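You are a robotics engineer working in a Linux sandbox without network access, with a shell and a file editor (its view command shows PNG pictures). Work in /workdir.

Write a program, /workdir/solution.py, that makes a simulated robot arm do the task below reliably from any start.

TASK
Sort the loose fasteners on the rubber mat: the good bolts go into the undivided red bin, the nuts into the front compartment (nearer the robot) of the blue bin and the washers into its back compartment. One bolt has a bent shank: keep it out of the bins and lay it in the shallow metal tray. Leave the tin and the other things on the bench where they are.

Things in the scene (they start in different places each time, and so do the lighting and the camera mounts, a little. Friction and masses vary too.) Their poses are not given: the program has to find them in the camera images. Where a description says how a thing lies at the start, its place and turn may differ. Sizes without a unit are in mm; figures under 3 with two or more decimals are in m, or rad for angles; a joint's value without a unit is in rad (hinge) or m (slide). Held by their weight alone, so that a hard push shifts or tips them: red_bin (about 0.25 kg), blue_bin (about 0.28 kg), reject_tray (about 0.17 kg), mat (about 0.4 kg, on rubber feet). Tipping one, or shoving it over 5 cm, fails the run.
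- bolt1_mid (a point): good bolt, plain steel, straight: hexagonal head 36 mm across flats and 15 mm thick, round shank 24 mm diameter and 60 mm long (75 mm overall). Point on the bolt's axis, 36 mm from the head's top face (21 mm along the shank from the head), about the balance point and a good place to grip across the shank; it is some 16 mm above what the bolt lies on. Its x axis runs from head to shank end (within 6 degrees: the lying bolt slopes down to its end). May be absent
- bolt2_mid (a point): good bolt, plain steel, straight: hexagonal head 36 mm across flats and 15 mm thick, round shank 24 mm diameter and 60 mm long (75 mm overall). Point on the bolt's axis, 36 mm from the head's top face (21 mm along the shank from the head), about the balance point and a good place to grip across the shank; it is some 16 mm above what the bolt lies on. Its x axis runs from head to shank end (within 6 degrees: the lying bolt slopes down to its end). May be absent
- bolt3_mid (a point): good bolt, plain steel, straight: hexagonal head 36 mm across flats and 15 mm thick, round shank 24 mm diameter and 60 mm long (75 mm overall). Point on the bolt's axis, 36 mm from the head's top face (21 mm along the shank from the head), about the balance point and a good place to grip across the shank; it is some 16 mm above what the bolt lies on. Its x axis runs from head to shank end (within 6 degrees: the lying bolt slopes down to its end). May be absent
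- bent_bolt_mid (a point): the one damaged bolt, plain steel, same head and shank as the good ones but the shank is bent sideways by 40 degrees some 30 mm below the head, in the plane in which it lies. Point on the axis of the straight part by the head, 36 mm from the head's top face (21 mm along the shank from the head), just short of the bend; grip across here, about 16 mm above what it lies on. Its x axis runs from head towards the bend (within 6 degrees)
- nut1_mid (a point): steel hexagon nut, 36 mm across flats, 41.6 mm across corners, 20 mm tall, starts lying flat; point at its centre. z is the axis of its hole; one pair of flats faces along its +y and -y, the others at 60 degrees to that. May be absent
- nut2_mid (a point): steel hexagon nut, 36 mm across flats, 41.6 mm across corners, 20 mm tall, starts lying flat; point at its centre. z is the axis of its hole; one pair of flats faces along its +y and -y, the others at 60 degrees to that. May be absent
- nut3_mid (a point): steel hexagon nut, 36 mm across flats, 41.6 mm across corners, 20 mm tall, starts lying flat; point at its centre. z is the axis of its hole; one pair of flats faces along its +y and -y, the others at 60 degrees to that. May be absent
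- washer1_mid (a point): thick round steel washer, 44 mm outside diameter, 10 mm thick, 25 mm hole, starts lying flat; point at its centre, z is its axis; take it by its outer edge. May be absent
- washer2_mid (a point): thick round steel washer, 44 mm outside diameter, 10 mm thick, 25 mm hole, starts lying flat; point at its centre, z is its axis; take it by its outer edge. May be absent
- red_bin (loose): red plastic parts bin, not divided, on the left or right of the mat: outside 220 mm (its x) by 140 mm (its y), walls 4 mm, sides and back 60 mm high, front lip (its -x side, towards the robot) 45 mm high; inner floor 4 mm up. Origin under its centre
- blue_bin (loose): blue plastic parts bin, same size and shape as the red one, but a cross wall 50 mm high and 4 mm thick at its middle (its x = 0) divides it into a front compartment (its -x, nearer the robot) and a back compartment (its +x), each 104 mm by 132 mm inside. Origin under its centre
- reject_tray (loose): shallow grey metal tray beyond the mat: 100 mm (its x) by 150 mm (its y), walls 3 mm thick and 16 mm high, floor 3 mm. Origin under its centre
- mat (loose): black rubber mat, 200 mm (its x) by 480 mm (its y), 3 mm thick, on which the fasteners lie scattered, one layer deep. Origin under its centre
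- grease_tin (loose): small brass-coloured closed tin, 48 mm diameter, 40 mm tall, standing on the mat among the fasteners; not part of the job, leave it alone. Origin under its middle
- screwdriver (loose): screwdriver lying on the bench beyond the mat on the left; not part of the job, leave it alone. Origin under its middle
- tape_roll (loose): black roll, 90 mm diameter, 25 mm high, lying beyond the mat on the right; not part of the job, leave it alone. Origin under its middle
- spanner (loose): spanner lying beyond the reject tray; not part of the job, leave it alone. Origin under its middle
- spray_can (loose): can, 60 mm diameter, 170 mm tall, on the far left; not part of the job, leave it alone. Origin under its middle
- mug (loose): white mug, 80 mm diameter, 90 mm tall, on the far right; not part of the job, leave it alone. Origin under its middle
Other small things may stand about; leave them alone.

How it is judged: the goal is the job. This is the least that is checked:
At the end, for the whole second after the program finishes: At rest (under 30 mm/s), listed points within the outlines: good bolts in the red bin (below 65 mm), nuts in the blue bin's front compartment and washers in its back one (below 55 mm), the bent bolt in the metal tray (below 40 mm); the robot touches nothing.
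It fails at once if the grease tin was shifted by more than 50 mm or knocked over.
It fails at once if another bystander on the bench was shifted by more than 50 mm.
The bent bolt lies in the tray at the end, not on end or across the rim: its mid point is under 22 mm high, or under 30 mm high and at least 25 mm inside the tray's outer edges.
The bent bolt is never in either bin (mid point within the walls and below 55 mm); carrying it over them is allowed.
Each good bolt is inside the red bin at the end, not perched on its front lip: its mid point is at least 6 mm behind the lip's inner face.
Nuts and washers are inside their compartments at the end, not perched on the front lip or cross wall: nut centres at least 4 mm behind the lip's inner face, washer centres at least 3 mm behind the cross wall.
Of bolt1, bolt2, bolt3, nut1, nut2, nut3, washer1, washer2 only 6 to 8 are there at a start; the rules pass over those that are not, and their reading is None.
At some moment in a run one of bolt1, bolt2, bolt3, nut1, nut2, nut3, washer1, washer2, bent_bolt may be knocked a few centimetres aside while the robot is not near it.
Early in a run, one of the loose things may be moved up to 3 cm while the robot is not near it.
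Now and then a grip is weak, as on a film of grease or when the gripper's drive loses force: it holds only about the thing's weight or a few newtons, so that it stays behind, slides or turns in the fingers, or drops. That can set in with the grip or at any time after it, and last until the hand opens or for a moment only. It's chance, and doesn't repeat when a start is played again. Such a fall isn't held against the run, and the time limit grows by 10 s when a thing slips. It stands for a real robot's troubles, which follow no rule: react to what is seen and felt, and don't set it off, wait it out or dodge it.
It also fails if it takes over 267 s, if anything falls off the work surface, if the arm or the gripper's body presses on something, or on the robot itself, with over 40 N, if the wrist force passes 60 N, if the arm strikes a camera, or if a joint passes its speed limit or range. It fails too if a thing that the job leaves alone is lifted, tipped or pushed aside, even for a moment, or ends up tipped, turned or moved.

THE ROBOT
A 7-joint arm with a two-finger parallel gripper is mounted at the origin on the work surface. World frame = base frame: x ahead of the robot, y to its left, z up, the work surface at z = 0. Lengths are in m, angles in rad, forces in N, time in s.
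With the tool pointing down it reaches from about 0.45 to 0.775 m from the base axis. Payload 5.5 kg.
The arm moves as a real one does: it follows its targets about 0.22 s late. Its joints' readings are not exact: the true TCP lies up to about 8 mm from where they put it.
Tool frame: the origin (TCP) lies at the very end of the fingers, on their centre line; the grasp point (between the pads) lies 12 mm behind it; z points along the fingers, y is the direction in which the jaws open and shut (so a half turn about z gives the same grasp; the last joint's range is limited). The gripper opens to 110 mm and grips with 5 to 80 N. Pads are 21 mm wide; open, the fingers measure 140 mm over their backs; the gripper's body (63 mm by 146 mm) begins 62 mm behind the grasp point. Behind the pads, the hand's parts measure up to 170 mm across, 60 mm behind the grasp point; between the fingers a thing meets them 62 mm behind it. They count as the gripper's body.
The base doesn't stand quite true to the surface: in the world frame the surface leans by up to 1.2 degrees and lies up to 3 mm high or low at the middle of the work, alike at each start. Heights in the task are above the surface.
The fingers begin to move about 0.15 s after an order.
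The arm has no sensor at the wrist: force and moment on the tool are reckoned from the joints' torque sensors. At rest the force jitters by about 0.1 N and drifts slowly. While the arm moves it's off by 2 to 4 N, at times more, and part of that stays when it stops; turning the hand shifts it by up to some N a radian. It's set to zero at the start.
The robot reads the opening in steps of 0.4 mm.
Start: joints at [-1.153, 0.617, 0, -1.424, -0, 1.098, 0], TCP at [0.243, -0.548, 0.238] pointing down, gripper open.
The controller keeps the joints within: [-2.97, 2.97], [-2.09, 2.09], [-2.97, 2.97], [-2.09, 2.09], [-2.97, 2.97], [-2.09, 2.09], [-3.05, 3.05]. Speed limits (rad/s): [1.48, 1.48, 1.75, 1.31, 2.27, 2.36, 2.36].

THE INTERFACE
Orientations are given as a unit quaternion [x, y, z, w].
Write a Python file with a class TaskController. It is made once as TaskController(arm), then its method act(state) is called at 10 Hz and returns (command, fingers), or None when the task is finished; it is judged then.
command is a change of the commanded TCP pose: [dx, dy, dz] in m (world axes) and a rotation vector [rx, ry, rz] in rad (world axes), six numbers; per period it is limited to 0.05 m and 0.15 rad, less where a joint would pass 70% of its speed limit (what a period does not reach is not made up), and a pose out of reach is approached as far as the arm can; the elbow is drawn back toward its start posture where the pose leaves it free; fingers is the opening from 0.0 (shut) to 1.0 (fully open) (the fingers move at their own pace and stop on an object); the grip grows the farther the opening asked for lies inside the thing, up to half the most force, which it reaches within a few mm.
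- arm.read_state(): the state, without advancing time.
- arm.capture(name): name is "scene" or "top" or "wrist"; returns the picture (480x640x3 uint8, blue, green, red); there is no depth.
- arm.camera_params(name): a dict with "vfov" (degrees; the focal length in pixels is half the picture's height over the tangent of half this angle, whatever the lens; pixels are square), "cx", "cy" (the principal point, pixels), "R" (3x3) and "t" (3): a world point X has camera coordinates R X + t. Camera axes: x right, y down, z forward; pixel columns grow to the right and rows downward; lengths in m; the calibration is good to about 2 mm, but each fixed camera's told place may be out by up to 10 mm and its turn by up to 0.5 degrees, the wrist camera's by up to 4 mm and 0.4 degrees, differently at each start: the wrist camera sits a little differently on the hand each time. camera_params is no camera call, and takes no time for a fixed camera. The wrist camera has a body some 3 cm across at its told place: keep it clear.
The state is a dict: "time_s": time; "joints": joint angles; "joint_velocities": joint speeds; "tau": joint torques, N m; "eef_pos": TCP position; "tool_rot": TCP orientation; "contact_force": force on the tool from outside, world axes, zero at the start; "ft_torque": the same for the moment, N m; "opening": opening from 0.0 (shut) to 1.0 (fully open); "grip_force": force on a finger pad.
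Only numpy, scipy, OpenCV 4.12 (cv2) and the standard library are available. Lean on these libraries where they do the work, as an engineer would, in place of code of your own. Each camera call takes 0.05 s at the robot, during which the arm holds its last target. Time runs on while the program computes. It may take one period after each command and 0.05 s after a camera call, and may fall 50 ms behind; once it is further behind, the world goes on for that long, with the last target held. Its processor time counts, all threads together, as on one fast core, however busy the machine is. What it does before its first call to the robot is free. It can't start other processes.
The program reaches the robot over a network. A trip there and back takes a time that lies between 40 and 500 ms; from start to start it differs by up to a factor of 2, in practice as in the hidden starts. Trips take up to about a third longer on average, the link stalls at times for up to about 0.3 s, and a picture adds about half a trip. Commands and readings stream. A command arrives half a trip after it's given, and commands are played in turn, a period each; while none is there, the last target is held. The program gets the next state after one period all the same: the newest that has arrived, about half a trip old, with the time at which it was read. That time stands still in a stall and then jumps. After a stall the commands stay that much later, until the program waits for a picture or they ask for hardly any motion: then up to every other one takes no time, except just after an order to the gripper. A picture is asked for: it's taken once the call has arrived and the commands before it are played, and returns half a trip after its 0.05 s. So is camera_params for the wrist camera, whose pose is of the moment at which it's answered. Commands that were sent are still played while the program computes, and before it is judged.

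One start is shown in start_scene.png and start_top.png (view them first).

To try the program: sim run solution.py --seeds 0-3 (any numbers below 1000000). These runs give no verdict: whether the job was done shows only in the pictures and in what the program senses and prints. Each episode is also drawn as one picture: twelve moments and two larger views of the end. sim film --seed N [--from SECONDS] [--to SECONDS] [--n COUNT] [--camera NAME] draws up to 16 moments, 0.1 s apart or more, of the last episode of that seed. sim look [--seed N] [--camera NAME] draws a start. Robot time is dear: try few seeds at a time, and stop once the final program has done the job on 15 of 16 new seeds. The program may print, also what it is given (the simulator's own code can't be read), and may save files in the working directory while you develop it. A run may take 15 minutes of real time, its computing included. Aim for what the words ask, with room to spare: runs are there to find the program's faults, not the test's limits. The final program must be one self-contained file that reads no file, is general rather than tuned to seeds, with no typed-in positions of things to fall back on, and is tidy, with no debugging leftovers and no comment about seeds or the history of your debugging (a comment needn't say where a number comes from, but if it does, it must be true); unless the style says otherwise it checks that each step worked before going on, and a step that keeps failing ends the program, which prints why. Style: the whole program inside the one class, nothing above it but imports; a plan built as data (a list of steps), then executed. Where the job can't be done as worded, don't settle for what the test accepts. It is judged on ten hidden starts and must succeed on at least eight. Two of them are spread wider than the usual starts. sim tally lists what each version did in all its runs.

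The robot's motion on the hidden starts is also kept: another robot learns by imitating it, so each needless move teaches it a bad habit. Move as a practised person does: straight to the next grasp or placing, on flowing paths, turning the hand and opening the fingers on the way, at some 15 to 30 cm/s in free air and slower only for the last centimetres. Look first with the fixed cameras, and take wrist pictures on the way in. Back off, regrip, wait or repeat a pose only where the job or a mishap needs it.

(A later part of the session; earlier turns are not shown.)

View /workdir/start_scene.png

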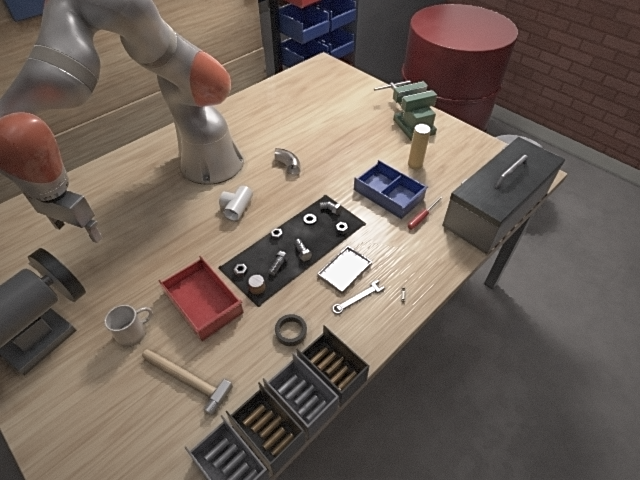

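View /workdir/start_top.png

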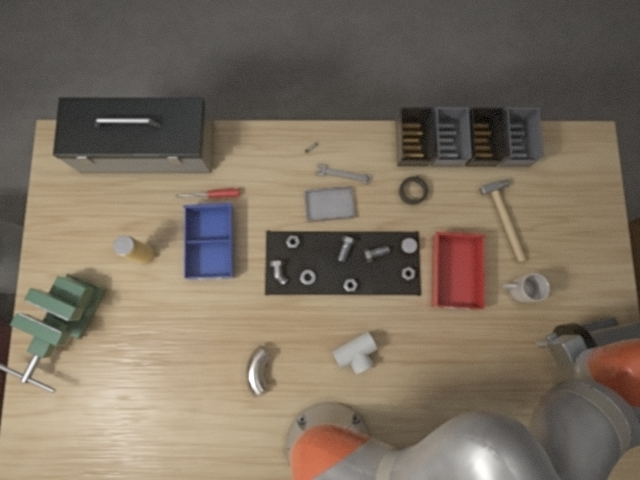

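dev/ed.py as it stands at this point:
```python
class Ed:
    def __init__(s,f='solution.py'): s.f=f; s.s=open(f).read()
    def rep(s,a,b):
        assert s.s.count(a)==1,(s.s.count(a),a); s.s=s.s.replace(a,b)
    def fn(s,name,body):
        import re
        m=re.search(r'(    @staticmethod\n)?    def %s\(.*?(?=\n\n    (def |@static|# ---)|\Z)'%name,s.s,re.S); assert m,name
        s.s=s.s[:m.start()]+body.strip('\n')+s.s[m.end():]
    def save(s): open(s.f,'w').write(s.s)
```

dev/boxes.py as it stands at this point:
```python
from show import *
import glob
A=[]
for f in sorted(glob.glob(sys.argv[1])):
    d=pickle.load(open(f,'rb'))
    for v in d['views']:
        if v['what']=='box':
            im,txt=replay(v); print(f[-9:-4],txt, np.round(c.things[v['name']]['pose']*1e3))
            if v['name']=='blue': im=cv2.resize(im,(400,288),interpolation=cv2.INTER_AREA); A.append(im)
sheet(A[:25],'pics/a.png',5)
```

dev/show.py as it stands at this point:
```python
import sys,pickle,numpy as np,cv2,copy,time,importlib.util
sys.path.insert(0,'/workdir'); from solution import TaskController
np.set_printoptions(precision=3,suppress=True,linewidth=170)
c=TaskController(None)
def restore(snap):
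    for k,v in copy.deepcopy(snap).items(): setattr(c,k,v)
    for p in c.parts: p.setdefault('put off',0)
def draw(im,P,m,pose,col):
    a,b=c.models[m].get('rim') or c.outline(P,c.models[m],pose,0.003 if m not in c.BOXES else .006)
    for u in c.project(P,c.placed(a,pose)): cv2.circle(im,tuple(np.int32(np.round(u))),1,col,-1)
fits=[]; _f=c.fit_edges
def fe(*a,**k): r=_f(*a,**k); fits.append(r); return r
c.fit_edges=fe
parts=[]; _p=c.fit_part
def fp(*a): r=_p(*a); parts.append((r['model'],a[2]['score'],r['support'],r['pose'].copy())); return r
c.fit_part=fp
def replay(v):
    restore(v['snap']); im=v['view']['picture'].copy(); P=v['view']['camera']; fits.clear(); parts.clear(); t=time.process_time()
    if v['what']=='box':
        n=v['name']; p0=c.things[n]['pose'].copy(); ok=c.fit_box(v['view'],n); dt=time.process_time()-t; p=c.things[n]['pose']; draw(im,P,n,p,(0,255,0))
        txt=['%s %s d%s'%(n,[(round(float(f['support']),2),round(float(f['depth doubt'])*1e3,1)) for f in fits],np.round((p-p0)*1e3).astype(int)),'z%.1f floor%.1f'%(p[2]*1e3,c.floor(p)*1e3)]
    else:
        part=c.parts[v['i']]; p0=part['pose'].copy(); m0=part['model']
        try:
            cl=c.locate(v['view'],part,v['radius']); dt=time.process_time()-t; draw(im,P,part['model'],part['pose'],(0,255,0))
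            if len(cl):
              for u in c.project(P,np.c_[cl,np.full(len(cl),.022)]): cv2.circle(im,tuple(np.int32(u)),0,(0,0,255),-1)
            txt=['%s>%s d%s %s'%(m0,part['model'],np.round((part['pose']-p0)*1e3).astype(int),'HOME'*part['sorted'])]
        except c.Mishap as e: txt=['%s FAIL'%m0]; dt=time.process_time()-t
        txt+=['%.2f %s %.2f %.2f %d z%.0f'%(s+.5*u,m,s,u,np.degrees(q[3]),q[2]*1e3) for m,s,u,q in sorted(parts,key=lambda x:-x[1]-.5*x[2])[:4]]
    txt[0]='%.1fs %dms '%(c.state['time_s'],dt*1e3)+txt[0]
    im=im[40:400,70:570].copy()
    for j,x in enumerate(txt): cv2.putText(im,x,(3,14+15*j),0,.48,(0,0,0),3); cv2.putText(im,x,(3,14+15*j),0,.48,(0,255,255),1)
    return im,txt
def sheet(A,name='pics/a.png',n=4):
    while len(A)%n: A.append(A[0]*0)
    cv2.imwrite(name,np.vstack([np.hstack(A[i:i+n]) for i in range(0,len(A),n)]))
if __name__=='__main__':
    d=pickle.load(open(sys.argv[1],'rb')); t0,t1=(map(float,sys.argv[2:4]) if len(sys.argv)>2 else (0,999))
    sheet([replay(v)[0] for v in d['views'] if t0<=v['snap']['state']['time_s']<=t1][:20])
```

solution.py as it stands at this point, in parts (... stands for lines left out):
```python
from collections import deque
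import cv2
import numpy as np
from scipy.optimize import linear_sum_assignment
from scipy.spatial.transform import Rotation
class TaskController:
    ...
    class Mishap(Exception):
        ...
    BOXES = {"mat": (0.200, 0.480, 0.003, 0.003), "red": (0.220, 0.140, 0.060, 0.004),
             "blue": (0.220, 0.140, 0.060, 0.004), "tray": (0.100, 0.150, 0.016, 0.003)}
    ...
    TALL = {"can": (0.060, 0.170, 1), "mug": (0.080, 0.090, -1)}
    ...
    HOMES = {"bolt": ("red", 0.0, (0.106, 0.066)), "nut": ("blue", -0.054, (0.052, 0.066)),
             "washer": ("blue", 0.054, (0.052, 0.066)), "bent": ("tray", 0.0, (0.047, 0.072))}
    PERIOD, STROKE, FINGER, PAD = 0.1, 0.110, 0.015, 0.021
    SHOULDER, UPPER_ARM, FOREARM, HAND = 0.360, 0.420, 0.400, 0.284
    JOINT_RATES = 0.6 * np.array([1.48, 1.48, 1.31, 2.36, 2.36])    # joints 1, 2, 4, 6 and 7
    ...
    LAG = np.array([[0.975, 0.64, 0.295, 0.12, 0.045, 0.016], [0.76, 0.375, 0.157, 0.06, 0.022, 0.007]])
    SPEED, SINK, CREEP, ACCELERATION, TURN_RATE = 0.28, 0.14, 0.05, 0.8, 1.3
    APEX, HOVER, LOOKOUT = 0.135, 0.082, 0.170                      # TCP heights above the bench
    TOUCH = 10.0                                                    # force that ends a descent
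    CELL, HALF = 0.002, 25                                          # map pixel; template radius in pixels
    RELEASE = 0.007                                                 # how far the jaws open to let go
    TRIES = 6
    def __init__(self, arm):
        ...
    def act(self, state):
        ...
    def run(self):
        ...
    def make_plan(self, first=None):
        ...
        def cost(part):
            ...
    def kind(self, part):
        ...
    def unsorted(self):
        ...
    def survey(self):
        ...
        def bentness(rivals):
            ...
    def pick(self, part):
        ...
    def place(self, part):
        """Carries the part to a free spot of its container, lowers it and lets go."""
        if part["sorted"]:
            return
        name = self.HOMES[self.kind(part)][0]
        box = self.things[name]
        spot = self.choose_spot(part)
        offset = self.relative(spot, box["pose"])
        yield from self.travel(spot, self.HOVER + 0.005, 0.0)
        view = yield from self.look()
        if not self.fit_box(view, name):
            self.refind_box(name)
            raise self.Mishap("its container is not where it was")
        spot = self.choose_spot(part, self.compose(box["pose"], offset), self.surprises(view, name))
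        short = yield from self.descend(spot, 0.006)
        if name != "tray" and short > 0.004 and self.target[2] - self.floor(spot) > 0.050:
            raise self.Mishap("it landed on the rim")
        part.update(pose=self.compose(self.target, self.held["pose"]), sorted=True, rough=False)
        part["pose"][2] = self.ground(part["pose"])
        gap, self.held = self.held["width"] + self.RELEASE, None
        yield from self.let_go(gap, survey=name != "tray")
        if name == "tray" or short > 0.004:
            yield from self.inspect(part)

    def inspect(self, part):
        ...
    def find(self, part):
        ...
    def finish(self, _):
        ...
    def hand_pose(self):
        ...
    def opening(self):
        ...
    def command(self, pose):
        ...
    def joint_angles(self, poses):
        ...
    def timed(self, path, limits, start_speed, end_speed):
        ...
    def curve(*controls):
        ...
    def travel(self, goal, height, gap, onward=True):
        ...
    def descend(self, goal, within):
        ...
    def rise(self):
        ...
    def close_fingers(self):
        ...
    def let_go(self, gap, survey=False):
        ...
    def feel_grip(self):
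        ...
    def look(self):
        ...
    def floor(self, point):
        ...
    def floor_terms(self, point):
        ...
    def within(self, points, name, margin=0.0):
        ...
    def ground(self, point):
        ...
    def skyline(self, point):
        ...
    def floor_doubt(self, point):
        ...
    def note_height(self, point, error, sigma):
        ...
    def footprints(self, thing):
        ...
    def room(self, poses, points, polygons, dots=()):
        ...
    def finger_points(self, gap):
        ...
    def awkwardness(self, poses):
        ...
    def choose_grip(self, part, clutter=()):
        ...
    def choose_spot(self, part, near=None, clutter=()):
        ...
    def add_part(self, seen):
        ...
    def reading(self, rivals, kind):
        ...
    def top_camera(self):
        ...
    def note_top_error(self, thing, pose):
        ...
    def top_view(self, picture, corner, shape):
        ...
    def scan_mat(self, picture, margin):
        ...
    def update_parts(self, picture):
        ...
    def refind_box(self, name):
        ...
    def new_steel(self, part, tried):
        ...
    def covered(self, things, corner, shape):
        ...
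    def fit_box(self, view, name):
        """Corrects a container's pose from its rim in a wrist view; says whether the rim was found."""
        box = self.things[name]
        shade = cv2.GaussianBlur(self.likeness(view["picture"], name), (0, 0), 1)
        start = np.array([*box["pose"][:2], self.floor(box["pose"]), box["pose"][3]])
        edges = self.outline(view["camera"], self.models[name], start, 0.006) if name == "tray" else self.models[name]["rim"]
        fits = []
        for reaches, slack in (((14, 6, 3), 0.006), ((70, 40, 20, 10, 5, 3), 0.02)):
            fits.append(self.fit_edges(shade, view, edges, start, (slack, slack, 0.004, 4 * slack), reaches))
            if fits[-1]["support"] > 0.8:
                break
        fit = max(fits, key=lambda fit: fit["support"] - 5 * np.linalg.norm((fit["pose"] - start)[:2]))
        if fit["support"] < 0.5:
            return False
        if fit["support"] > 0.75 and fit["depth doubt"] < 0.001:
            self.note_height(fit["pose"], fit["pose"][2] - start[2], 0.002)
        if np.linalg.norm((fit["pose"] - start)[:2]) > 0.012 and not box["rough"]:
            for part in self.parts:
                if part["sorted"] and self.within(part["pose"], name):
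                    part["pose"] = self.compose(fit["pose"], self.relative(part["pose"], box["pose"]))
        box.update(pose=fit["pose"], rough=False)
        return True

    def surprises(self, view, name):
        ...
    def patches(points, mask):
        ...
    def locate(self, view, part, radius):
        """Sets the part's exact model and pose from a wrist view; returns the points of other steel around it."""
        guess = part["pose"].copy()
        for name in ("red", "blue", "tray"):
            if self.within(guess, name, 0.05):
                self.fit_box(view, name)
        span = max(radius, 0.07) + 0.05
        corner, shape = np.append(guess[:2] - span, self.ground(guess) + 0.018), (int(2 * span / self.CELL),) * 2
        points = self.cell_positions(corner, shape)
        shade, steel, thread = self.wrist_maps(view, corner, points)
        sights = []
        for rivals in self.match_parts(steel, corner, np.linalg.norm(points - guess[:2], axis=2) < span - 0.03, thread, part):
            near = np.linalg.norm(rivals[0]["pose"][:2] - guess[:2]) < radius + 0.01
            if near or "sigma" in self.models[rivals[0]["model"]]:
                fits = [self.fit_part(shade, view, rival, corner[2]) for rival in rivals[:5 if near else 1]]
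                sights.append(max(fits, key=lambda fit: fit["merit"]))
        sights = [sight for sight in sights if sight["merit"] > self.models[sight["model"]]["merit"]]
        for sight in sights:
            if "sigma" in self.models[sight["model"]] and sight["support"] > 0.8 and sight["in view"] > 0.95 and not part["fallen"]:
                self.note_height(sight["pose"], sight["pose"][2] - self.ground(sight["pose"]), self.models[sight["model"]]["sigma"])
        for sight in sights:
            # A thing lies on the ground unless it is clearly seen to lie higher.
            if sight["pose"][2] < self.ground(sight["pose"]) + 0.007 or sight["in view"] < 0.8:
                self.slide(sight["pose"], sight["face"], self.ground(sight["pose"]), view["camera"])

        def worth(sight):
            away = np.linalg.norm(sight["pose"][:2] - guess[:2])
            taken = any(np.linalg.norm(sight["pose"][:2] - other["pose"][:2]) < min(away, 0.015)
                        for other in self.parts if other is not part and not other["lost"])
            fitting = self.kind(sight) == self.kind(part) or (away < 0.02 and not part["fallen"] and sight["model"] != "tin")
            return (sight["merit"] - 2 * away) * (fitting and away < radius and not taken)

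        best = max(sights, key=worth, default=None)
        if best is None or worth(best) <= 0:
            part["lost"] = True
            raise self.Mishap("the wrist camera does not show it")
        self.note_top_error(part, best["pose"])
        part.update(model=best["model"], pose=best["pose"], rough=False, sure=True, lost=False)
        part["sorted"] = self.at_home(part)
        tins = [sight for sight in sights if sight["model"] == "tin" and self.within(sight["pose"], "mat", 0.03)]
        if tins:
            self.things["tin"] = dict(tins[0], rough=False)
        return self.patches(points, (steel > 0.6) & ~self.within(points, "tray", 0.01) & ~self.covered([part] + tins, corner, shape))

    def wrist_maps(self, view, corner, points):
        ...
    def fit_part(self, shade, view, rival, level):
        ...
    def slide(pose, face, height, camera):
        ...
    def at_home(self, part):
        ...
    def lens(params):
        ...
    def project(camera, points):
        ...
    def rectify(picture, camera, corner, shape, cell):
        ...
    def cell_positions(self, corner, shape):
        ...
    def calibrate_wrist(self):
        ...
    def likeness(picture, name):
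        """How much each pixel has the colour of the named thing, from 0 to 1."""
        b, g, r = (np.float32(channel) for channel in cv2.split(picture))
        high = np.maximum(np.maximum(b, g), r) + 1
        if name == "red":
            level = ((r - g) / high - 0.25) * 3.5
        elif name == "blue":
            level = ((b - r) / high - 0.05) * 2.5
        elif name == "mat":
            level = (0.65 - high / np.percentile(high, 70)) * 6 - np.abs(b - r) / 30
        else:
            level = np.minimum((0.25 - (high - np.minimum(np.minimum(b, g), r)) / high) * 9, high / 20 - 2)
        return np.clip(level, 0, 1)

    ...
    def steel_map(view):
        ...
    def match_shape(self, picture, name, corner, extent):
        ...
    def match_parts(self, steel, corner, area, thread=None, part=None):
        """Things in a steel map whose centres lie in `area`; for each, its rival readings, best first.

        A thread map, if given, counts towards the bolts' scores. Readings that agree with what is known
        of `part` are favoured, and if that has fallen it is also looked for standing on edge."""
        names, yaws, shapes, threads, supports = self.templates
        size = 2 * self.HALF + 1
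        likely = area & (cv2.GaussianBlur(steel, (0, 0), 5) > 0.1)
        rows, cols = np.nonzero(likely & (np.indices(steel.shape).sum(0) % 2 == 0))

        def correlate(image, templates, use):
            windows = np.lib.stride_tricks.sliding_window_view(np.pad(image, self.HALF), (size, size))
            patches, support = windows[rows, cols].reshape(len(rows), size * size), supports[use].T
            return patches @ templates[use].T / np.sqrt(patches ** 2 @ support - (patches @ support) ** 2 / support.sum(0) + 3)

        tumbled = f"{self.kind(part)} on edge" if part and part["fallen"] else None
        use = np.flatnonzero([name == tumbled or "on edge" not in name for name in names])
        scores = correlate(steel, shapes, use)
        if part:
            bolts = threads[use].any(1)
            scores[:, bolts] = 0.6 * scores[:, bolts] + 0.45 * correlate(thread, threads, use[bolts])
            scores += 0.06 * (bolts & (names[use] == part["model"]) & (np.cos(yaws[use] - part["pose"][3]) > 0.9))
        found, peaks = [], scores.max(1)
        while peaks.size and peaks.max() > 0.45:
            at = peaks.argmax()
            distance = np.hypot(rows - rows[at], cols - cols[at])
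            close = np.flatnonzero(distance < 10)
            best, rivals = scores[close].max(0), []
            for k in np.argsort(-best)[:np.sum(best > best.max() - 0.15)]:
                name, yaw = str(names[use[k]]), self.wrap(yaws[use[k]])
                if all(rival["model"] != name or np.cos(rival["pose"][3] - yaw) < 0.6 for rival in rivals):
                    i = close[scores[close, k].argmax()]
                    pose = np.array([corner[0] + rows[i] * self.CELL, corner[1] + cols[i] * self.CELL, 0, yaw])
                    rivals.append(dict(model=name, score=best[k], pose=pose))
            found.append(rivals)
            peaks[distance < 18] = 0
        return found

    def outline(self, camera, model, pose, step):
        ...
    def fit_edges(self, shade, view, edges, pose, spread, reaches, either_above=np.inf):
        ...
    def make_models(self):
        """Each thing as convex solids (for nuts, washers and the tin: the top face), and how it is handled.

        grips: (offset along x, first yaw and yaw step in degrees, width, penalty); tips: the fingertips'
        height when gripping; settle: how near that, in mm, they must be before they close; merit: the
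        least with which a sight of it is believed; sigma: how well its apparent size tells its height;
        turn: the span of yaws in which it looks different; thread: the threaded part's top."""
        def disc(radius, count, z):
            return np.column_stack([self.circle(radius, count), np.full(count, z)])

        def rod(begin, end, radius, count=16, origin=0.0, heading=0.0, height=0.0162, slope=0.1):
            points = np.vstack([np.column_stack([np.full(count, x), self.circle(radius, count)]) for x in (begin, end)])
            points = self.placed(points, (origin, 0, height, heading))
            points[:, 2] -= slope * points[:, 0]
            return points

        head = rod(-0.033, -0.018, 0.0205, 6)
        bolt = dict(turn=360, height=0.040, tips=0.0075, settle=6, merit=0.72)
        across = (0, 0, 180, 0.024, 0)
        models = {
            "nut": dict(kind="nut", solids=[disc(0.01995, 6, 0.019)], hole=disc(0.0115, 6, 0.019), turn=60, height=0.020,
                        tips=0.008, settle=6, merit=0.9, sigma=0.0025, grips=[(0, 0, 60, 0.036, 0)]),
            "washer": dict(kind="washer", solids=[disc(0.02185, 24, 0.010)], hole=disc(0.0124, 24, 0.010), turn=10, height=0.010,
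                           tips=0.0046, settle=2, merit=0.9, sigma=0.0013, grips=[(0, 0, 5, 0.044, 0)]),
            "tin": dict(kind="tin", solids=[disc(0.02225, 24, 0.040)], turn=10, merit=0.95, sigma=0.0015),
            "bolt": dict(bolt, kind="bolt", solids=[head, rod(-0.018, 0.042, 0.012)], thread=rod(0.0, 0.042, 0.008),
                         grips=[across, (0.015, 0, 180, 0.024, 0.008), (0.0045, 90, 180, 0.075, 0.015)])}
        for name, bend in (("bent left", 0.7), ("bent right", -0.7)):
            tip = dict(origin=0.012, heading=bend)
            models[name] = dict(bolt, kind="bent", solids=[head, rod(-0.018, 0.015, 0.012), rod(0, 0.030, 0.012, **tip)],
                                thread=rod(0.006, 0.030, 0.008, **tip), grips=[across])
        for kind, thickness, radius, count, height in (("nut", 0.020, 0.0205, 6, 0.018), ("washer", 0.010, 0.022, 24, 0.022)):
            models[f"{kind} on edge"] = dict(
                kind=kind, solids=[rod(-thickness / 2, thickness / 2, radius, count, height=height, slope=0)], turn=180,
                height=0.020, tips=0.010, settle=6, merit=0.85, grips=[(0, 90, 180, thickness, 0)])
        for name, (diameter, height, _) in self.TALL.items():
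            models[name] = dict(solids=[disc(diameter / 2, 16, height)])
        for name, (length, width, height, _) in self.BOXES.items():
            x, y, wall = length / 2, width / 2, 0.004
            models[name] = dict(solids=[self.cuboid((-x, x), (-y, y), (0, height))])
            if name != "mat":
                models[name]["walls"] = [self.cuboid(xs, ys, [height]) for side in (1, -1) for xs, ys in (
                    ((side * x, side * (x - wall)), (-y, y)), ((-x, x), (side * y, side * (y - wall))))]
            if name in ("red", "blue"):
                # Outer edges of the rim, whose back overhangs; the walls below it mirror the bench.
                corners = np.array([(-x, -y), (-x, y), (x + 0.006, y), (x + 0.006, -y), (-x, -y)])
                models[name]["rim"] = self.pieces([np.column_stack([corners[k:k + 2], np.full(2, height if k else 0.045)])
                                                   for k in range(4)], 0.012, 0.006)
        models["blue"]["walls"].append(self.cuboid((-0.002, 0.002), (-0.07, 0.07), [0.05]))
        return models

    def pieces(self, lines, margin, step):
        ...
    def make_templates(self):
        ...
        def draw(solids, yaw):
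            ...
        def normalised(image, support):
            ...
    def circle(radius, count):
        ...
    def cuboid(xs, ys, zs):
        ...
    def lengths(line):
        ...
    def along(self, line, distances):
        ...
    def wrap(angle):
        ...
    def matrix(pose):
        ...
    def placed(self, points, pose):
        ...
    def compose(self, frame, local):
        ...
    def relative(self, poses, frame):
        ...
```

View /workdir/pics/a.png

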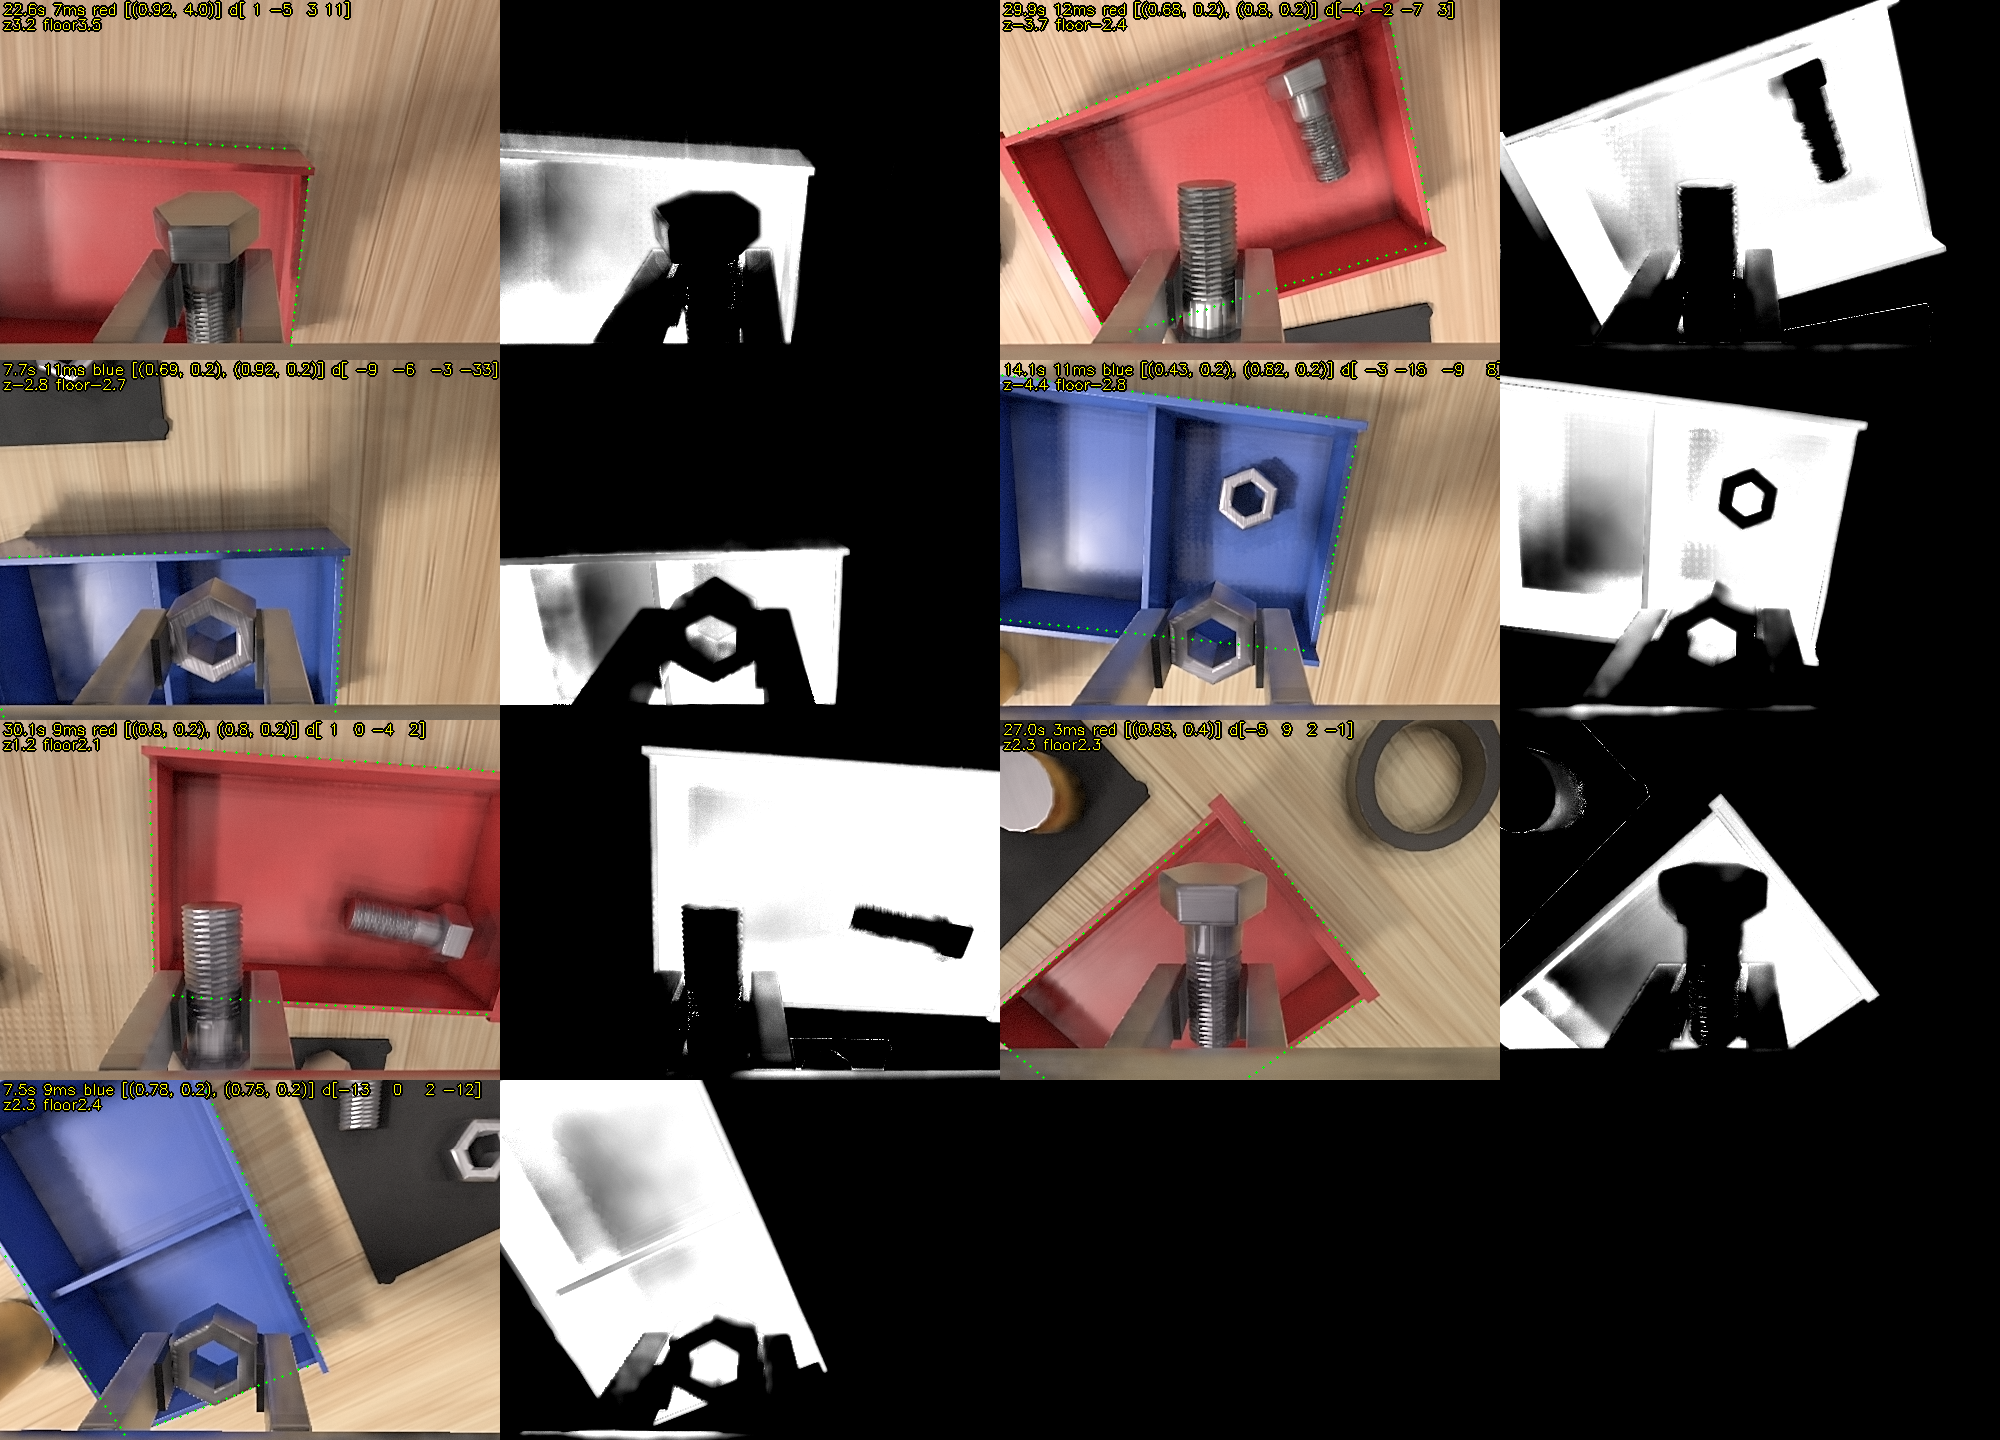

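```bash
cd /workdir; cat > dev/e2.py <<'E'
from ed import Ed
e=Ed()
e.rep("((r - g) / high - 0.25) * 3.5","((r - g) / high - 0.32) * 4")
e.rep('''(slack, slack, 0.004, 4 * slack), reaches))''','''(slack, slack, 0.0001, 4 * slack), reaches))''')
e.rep("(((14, 6, 3), 0.006), ((70, 40, 20, 10, 5, 3), 0.02))","(((14, 8, 5), 0.006), ((70, 40, 20, 10, 5), 0.02))")
e.rep('''        if fit["support"] > 0.75 and fit["depth doubt"] < 0.001:
            self.note_height(fit["pose"], fit["pose"][2] - start[2], 0.002)
''','''        free = self.fit_edges(shade, view, edges, fit["pose"], (0.003, 0.003, 0.004, 0.01), (6, 3))
        if free["support"] > 0.9 and free["depth doubt"] < 0.001:
            fit = free
            self.note_height(fit["pose"], fit["pose"][2] - start[2], 0.002)
''')
e.rep('''        for name, bend in (("bent left", 0.7), ("bent right", -0.7)):
            tip = dict(origin=0.012, heading=bend)
            models[name] = dict(bolt, kind="bent", solids=[head, rod(-0.018, 0.015, 0.012), rod(0, 0.030, 0.012, **tip)],
                                thread=rod(0.006, 0.030, 0.008, **tip), grips=[across])
''','''        for roll in (0, 60, 120, 180):      # the bent bolt can lie on any flat of its head that keeps its tip up
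            tip = dict(origin=0.012, turn=Rotation.from_euler("zx", [40, roll], degrees=True))
            models[f"bent {roll}"] = dict(bolt, kind="bent", solids=[head, rod(-0.018, 0.015, 0.012), rod(0, 0.030, 0.012, **tip)],
                                          thread=rod(0.006, 0.030, 0.008, **tip), grips=[across], tumbled=roll > 0)
''')
e.rep("origin=0.0, heading=0.0, height","origin=0.0, turn=Rotation.identity(), height")
e.rep("points = self.placed(points, (origin, 0, height, heading))","points = turn.apply(points) + (origin, 0, height)")
e.rep('''grips=[(0, 90, 180, thickness, 0)])''','''grips=[(0, 90, 180, thickness, 0)], tumbled=True)''')
e.rep('''        tumbled = f"{self.kind(part)} on edge" if part and part["fallen"] else None
        use = np.flatnonzero([name == tumbled or "on edge" not in name for name in names])
''','''        upset = self.kind(part) if part and (part["fallen"] or self.kind(part) == "bent") else None
        use = np.flatnonzero([self.models[name]["kind"] == upset or not self.models[name].get("tumbled") for name in names])
''')
e.rep('''of `part` are favoured, and if that has fallen it is also looked for standing on edge.''','''of `part` are favoured, and it is also looked for in the ways in which it may have tumbled.''')
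e.rep('''turn: the span of yaws in which it looks different; thread: the threaded part's top."""''','''turn: the span of yaws in which it looks different; thread: the threaded part's core;
        tumbled: a way of lying that only comes from a fall or a knock."""''')
e.rep('''                sights.append(max(fits, key=lambda fit: fit["merit"]))''','''                # A part counts as another kind than before only on clearly better evidence.
                sights.append(max(fits, key=lambda fit: fit["merit"] + 0.12 * (self.kind(fit) == self.kind(part))))''')
e.rep('''            yield from self.inspect(part)
''','''            yield from self.inspect(part, landed_early=short > 0.004)
''')
e.fn('inspect','''
    def inspect(self, part, landed_early):
        """Checks on the way up that the part lies well within its container."""
        yield from self.travel(self.target, self.HOVER + 0.03, 0.07, onward=False)
        view = yield from self.look()
        part.update(sorted=False, fallen=landed_early)
        try:
            self.locate(view, part, 0.06)
        except self.Mishap:
            if landed_early:
                raise
            # Steel on steel can be too faint to see, but the part was felt all the way down.
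            part.update(sorted=True, lost=False)
        if not part["sorted"]:
            part["fallen"] = True
            raise self.Mishap("it does not lie properly in its container")
''')
e.save()
E
PYTHONPATH=dev python3 dev/e2.py; export OPENBLAS_NUM_THREADS=1
sed -i "s/p.setdefault('put off',0)/p.setdefault('put off',0); p['model']={'bent left':'bent 0','bent right':'bent 180'}.get(p['model'],p['model'])/" dev/show.py
python3 dev/boxes.py 'runs/r*.pkl' | grep -v tray | sort -s -k1,1 -k4,4
cat > dev/prof.py <<'E'
from show import *
import glob,cProfile,pstats
V=[v for f in sorted(glob.glob('runs/r*.pkl')) for v in pickle.load(open(f,'rb'))['views'] if v['what']=='locate']
pr=cProfile.Profile()
for v in V:
    restore(v['snap']); p=c.parts[v['i']]
    if c.within(p['pose'],'red'): continue
    pr.enable()
    try: c.locate(v['view'],p,v['radius'])
    except c.Mishap: pass
    pr.disable()
    if c.kind(p)=='bent': print(replay(v)[1][:4])
pstats.Stats(pr).sort_stats('cumtime').print_stats(14)
E
python3 dev/prof.py
```

```text
10274 ['7.6s 7ms blue [(0.8, 0.1), (0.86, 0.2)] d[ -9  -2   3 -11]', 'z3.5 floor3.2'] [395. 485.   3. -46.]
10274 ['14.5s 5ms blue [(0.97, 0.1), (0.99, 0.3)] d[ 0  1  0 -3]', 'z6.3 floor6.1'] [395. 486.   6. -50.]
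10274 ['37.9s 5ms blue [(0.91, 0.1), (0.99, 0.3)] d[ 2  1 -5 -7]', 'z2.3 floor2.8'] [397. 486.   2. -58.]
10274 ['22.6s 5ms red [(0.98, 0.1), (0.94, 3.8)] d[1 2 4 8]', 'z3.5 floor3.5'] [ 527. -271.    4.   78.]
10274 ['29.9s 10ms red [(0.74, 0.1), (0.74, 0.1), (0.76, 0.4)] d[-1  0  0  2]', 'z3.6 floor3.6'] [ 526. -270.    4.   82.]
25531 ['6.4s 6ms blue [(0.9, 0.1), (0.87, 0.3)] d[ 0  3  6 18]', 'z5.7 floor5.8'] [ 577. -432.    6.   88.]
25531 ['22.6s 6ms blue [(0.89, 0.1), (0.95, 0.2)] d[0 0 2 1]', 'z6.7 floor6.5'] [ 576. -432.    7.   91.]
25531 ['38.1s 6ms blue [(0.84, 0.1), (0.93, 0.2)] d[-1  0 -2 -5]', 'z6.0 floor5.8'] [ 576. -432.    6.   87.]
25531 ['14.0s 7ms red [(0.98, 0.1), (0.97, 0.3)] d[-8 -1  5 -8]', 'z4.7 floor4.7'] [517. 284.   5. -43.]
25531 ['30.1s 12ms red [(0.68, 0.1), (0.68, 0.1), (0.78, 0.3)] d[ 2 -2  1  4]', 'z7.1 floor7.3'] [520. 282.   7. -39.]
25531 ['45.8s 11ms red [(0.68, 0.1), (0.67, 0.1), (0.91, 0.2)] d[-1 -1  0  4]', 'z2.3 floor3.2'] [517. 283.   2. -39.]
38266 ['5.9s 6ms blue [(0.82, 0.1), (0.82, 3.7)] d[-6 11 14  6]', 'z14.4 floor13.9'] [ 481. -437.   14.  -63.]
38266 ['13.1s 9ms blue [(0.61, 0.1), (0.61, 0.1), (0.88, 0.2)] d[-3 -6  6  3]', 'z11.9 floor12.2'] [ 481. -434.   12.  -58.]
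38434 ['7.7s 13ms blue [(0.66, 0.1), (0.66, 0.1), (0.7, 0.2)] d[-7 -5  1 -4]', 'z1.5 floor1.3'] [396. 470.   1.  31.]
38434 ['14.1s 12ms blue [(0.38, 0.1), (0.84, 0.1), (0.9, 0.2)] d[ -1 -13  -1   8]', 'z4.1 floor4.3'] [394. 469.   4.  10.]
38434 ['36.2s 6ms blue [(0.8, 0.1), (0.91, 0.2)] d[  0   1   3 -17]', 'z6.9 floor6.5'] [394. 469.   7.  -4.]
38434 ['51.7s 11ms blue [(0.71, 0.1), (0.7, 0.1), (0.96, 0.2)] d[-1  1 -2  7]', 'z6.4 floor5.0'] [393. 470.   6.   4.]
38434 ['58.4s 11ms blue [(0.62, 0.1), (0.68, 0.1), (0.97, 0.2)] d[-1 -1 -1  5]', 'z6.0 floor4.4'] [393. 469.   6.   9.]
38434 ['28.3s 6ms red [(0.81, 0.1), (0.99, 0.2)] d[  1   4   6 -11]', 'z6.0 floor5.5'] [ 526. -270.    6.  -80.]
38434 ['43.9s 4ms red [(0.92, 0.1), (0.87, 0.2)] d[-1 -1 -2  1]', 'z5.2 floor5.2'] [ 525. -271.    5.  -80.]
38434 ['66.0s 5ms red [(0.99, 0.1), (0.98, 0.3)] d[ 0  1 -1  6]', 'z5.2 floor5.4'] [ 525. -270.    5.  -76.]
39965 ['7.7s 5ms blue [(0.96, 0.1), (0.98, 0.4)] d[-12  -5   3  26]', 'z3.3 floor3.4'] [474. 425.   3.  -9.]
39965 ['13.6s 12ms blue [(0.19, 0.1), (0.86, 0.1), (0.91, 0.3)] d[  1 -16   0   3]', 'z4.5 floor5.2'] [475. 424.   5.  -4.]
39965 ['19.8s 4ms blue [(0.93, 0.1), (0.97, 0.4)] d[ 0  1 -1 -8]', 'z4.2 floor5.4'] [473. 425.   4.  -6.]
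39965 ['27.0s 4ms red [(0.87, 0.1), (0.89, 0.4)] d[-5  9  2  0]', 'z1.9 floor2.0'] [ 485. -287.    2.  -70.]
39965 ['34.7s 10ms red [(0.71, 0.1), (0.7, 0.1), (0.89, 0.2)] d[  5   1  -4 -25]', 'z2.0 floor2.0'] [ 491. -284.    2.  -87.]
39965 ['42.6s 4ms red [(0.82, 0.1), (0.97, 0.2)] d[ 1 -1 -3  0]', 'z4.1 floor3.8'] [ 489. -284.    4.  -83.]
43063 ['7.5s 5ms blue [(0.83, 0.1), (0.79, 0.2)] d[-14   0   3 -14]', 'z2.9 floor3.1'] [513. 429.   3. -84.]
43063 ['17.3s 10ms blue [(0.74, 0.1), (0.63, 0.1), (0.83, 0.2)] d[ 4 -5  7  7]', 'z9.8 floor9.8'] [517. 424.  10. -74.]
43063 ['32.7s 4ms blue [(0.83, 0.1), (0.89, 0.3)] d[-1  4  4  2]', 'z6.8 floor6.9'] [513. 428.   7. -70.]
43063 ['41.1s 8ms blue [(0.73, 0.1), (0.73, 0.1), (0.97, 0.2)] d[ 0 -1 -2  5]', 'z2.9 floor4.0'] [514. 428.   3. -76.]
43063 ['24.7s 4ms red [(0.99, 0.1), (0.99, 0.4)] d[1 5 5 6]', 'z5.2 floor4.7'] [ 499. -289.    5.  -99.]
43063 ['48.7s 4ms red [(0.91, 0.1), (0.96, 0.2)] d[-1  0  0 -6]', 'z6.2 floor5.0'] [ 500. -289.    6. -102.]
['49.4s 60ms bent 0>bent 0 d[-1  1  7 36] ', '1.21 bent 0 0.86 0.69 -67 z9', '0.89 bent 60 0.77 0.25 -57 z10', '0.64 bolt 0.47 0.35 -193 z10']
['54.7s 88ms bent 0>bent 0 d[   3    8   -1 -323] HOME', '0.80 bent 0 0.70 0.19 -109 z8', '0.68 bent 60 0.60 0.16 -100 z8', '0.65 washer 0.57 0.17 0 z-0']
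['70.5s 75ms bent 0>bent 60 d[ 2  4 -1 51] ', '1.06 bent 60 0.79 0.53 152 z6', '0.99 bolt 0.75 0.47 156 z7', '0.98 bent 120 0.78 0.41 158 z7']
['76.2s 135ms bent 0>bent 60 d[  0   3   1 111] HOME', '0.92 bent 60 0.66 0.52 138 z6', '0.88 bent 0 0.73 0.30 115 z6', '0.75 bent 120 0.61 0.28 158 z6']
['46.9s 95ms bent 0>bent 0 d[ 4 -2  5 97] ', '1.29 tin 0.81 0.96 0 z8', '1.00 bent 0 0.78 0.45 -24 z5', '0.88 bent 60 0.71 0.34 -13 z6']
['52.7s 113ms bent 0>bent 0 d[  2  -2   0 -70] HOME', '0.86 bent 0 0.68 0.36 -58 z8', '0.77 bent 60 0.64 0.26 -50 z7', '0.74 bent 120 0.62 0.24 -37 z8']
['53.5s 78ms bent 0>bent 0 d[  -5   -2    6 -120] ', '1.15 bent 0 0.83 0.63 113 z8', '1.02 bent 60 0.76 0.51 113 z8', '0.96 tin 0.54 0.84 -3 z8']
['59.0s 155ms bent 0>bent 0 d[ -1   0   0 -59] HOME', '0.85 bent 0 0.55 0.60 109 z6', '0.77 bent 0 0.63 0.27 86 z7', '0.75 tin 0.62 0.28 -3 z8']
         713225 function calls in 3.046 seconds

   Ordered by: cumulative time
   List reduced from 244 to 14 due to restriction <14>

   ncalls  tottime  percall  cumtime  percall filename:lineno(function)
       49    0.008    0.000    3.044    0.062 /workdir/solution.py:697(locate)
       49    0.059    0.001    1.164    0.024 /workdir/solution.py:874(match_parts)
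       98    1.039    0.011    1.071    0.011 /workdir/solution.py:884(correlate)
       49    0.101    0.002    0.902    0.018 /workdir/solution.py:742(wrist_maps)
      250    0.001    0.000    0.866    0.003 /workdir/dev/show.py:15(fp)
      250    0.006    0.000    0.865    0.003 /workdir/solution.py:760(fit_part)
      258    0.002    0.000    0.574    0.002 /workdir/dev/show.py:12(fe)
      258    0.253    0.001    0.572    0.002 /workdir/solution.py:929(fit_edges)
       98    0.530    0.005    0.530    0.005 {medianBlur}
      254    0.036    0.000    0.255    0.001 /workdir/solution.py:912(outline)
      570    0.003    0.000    0.131    0.000 /workdir/solution.py:1019(pieces)
    15114    0.110    0.000    0.110    0.000 {method 'reduce' of 'numpy.ufunc' objects}
     1710    0.004    0.000    0.107    0.000 /workdir/solution.py:1022(<genexpr>)
     1140    0.008    0.000    0.097    0.000 /workdir/solution.py:1063(along)
```

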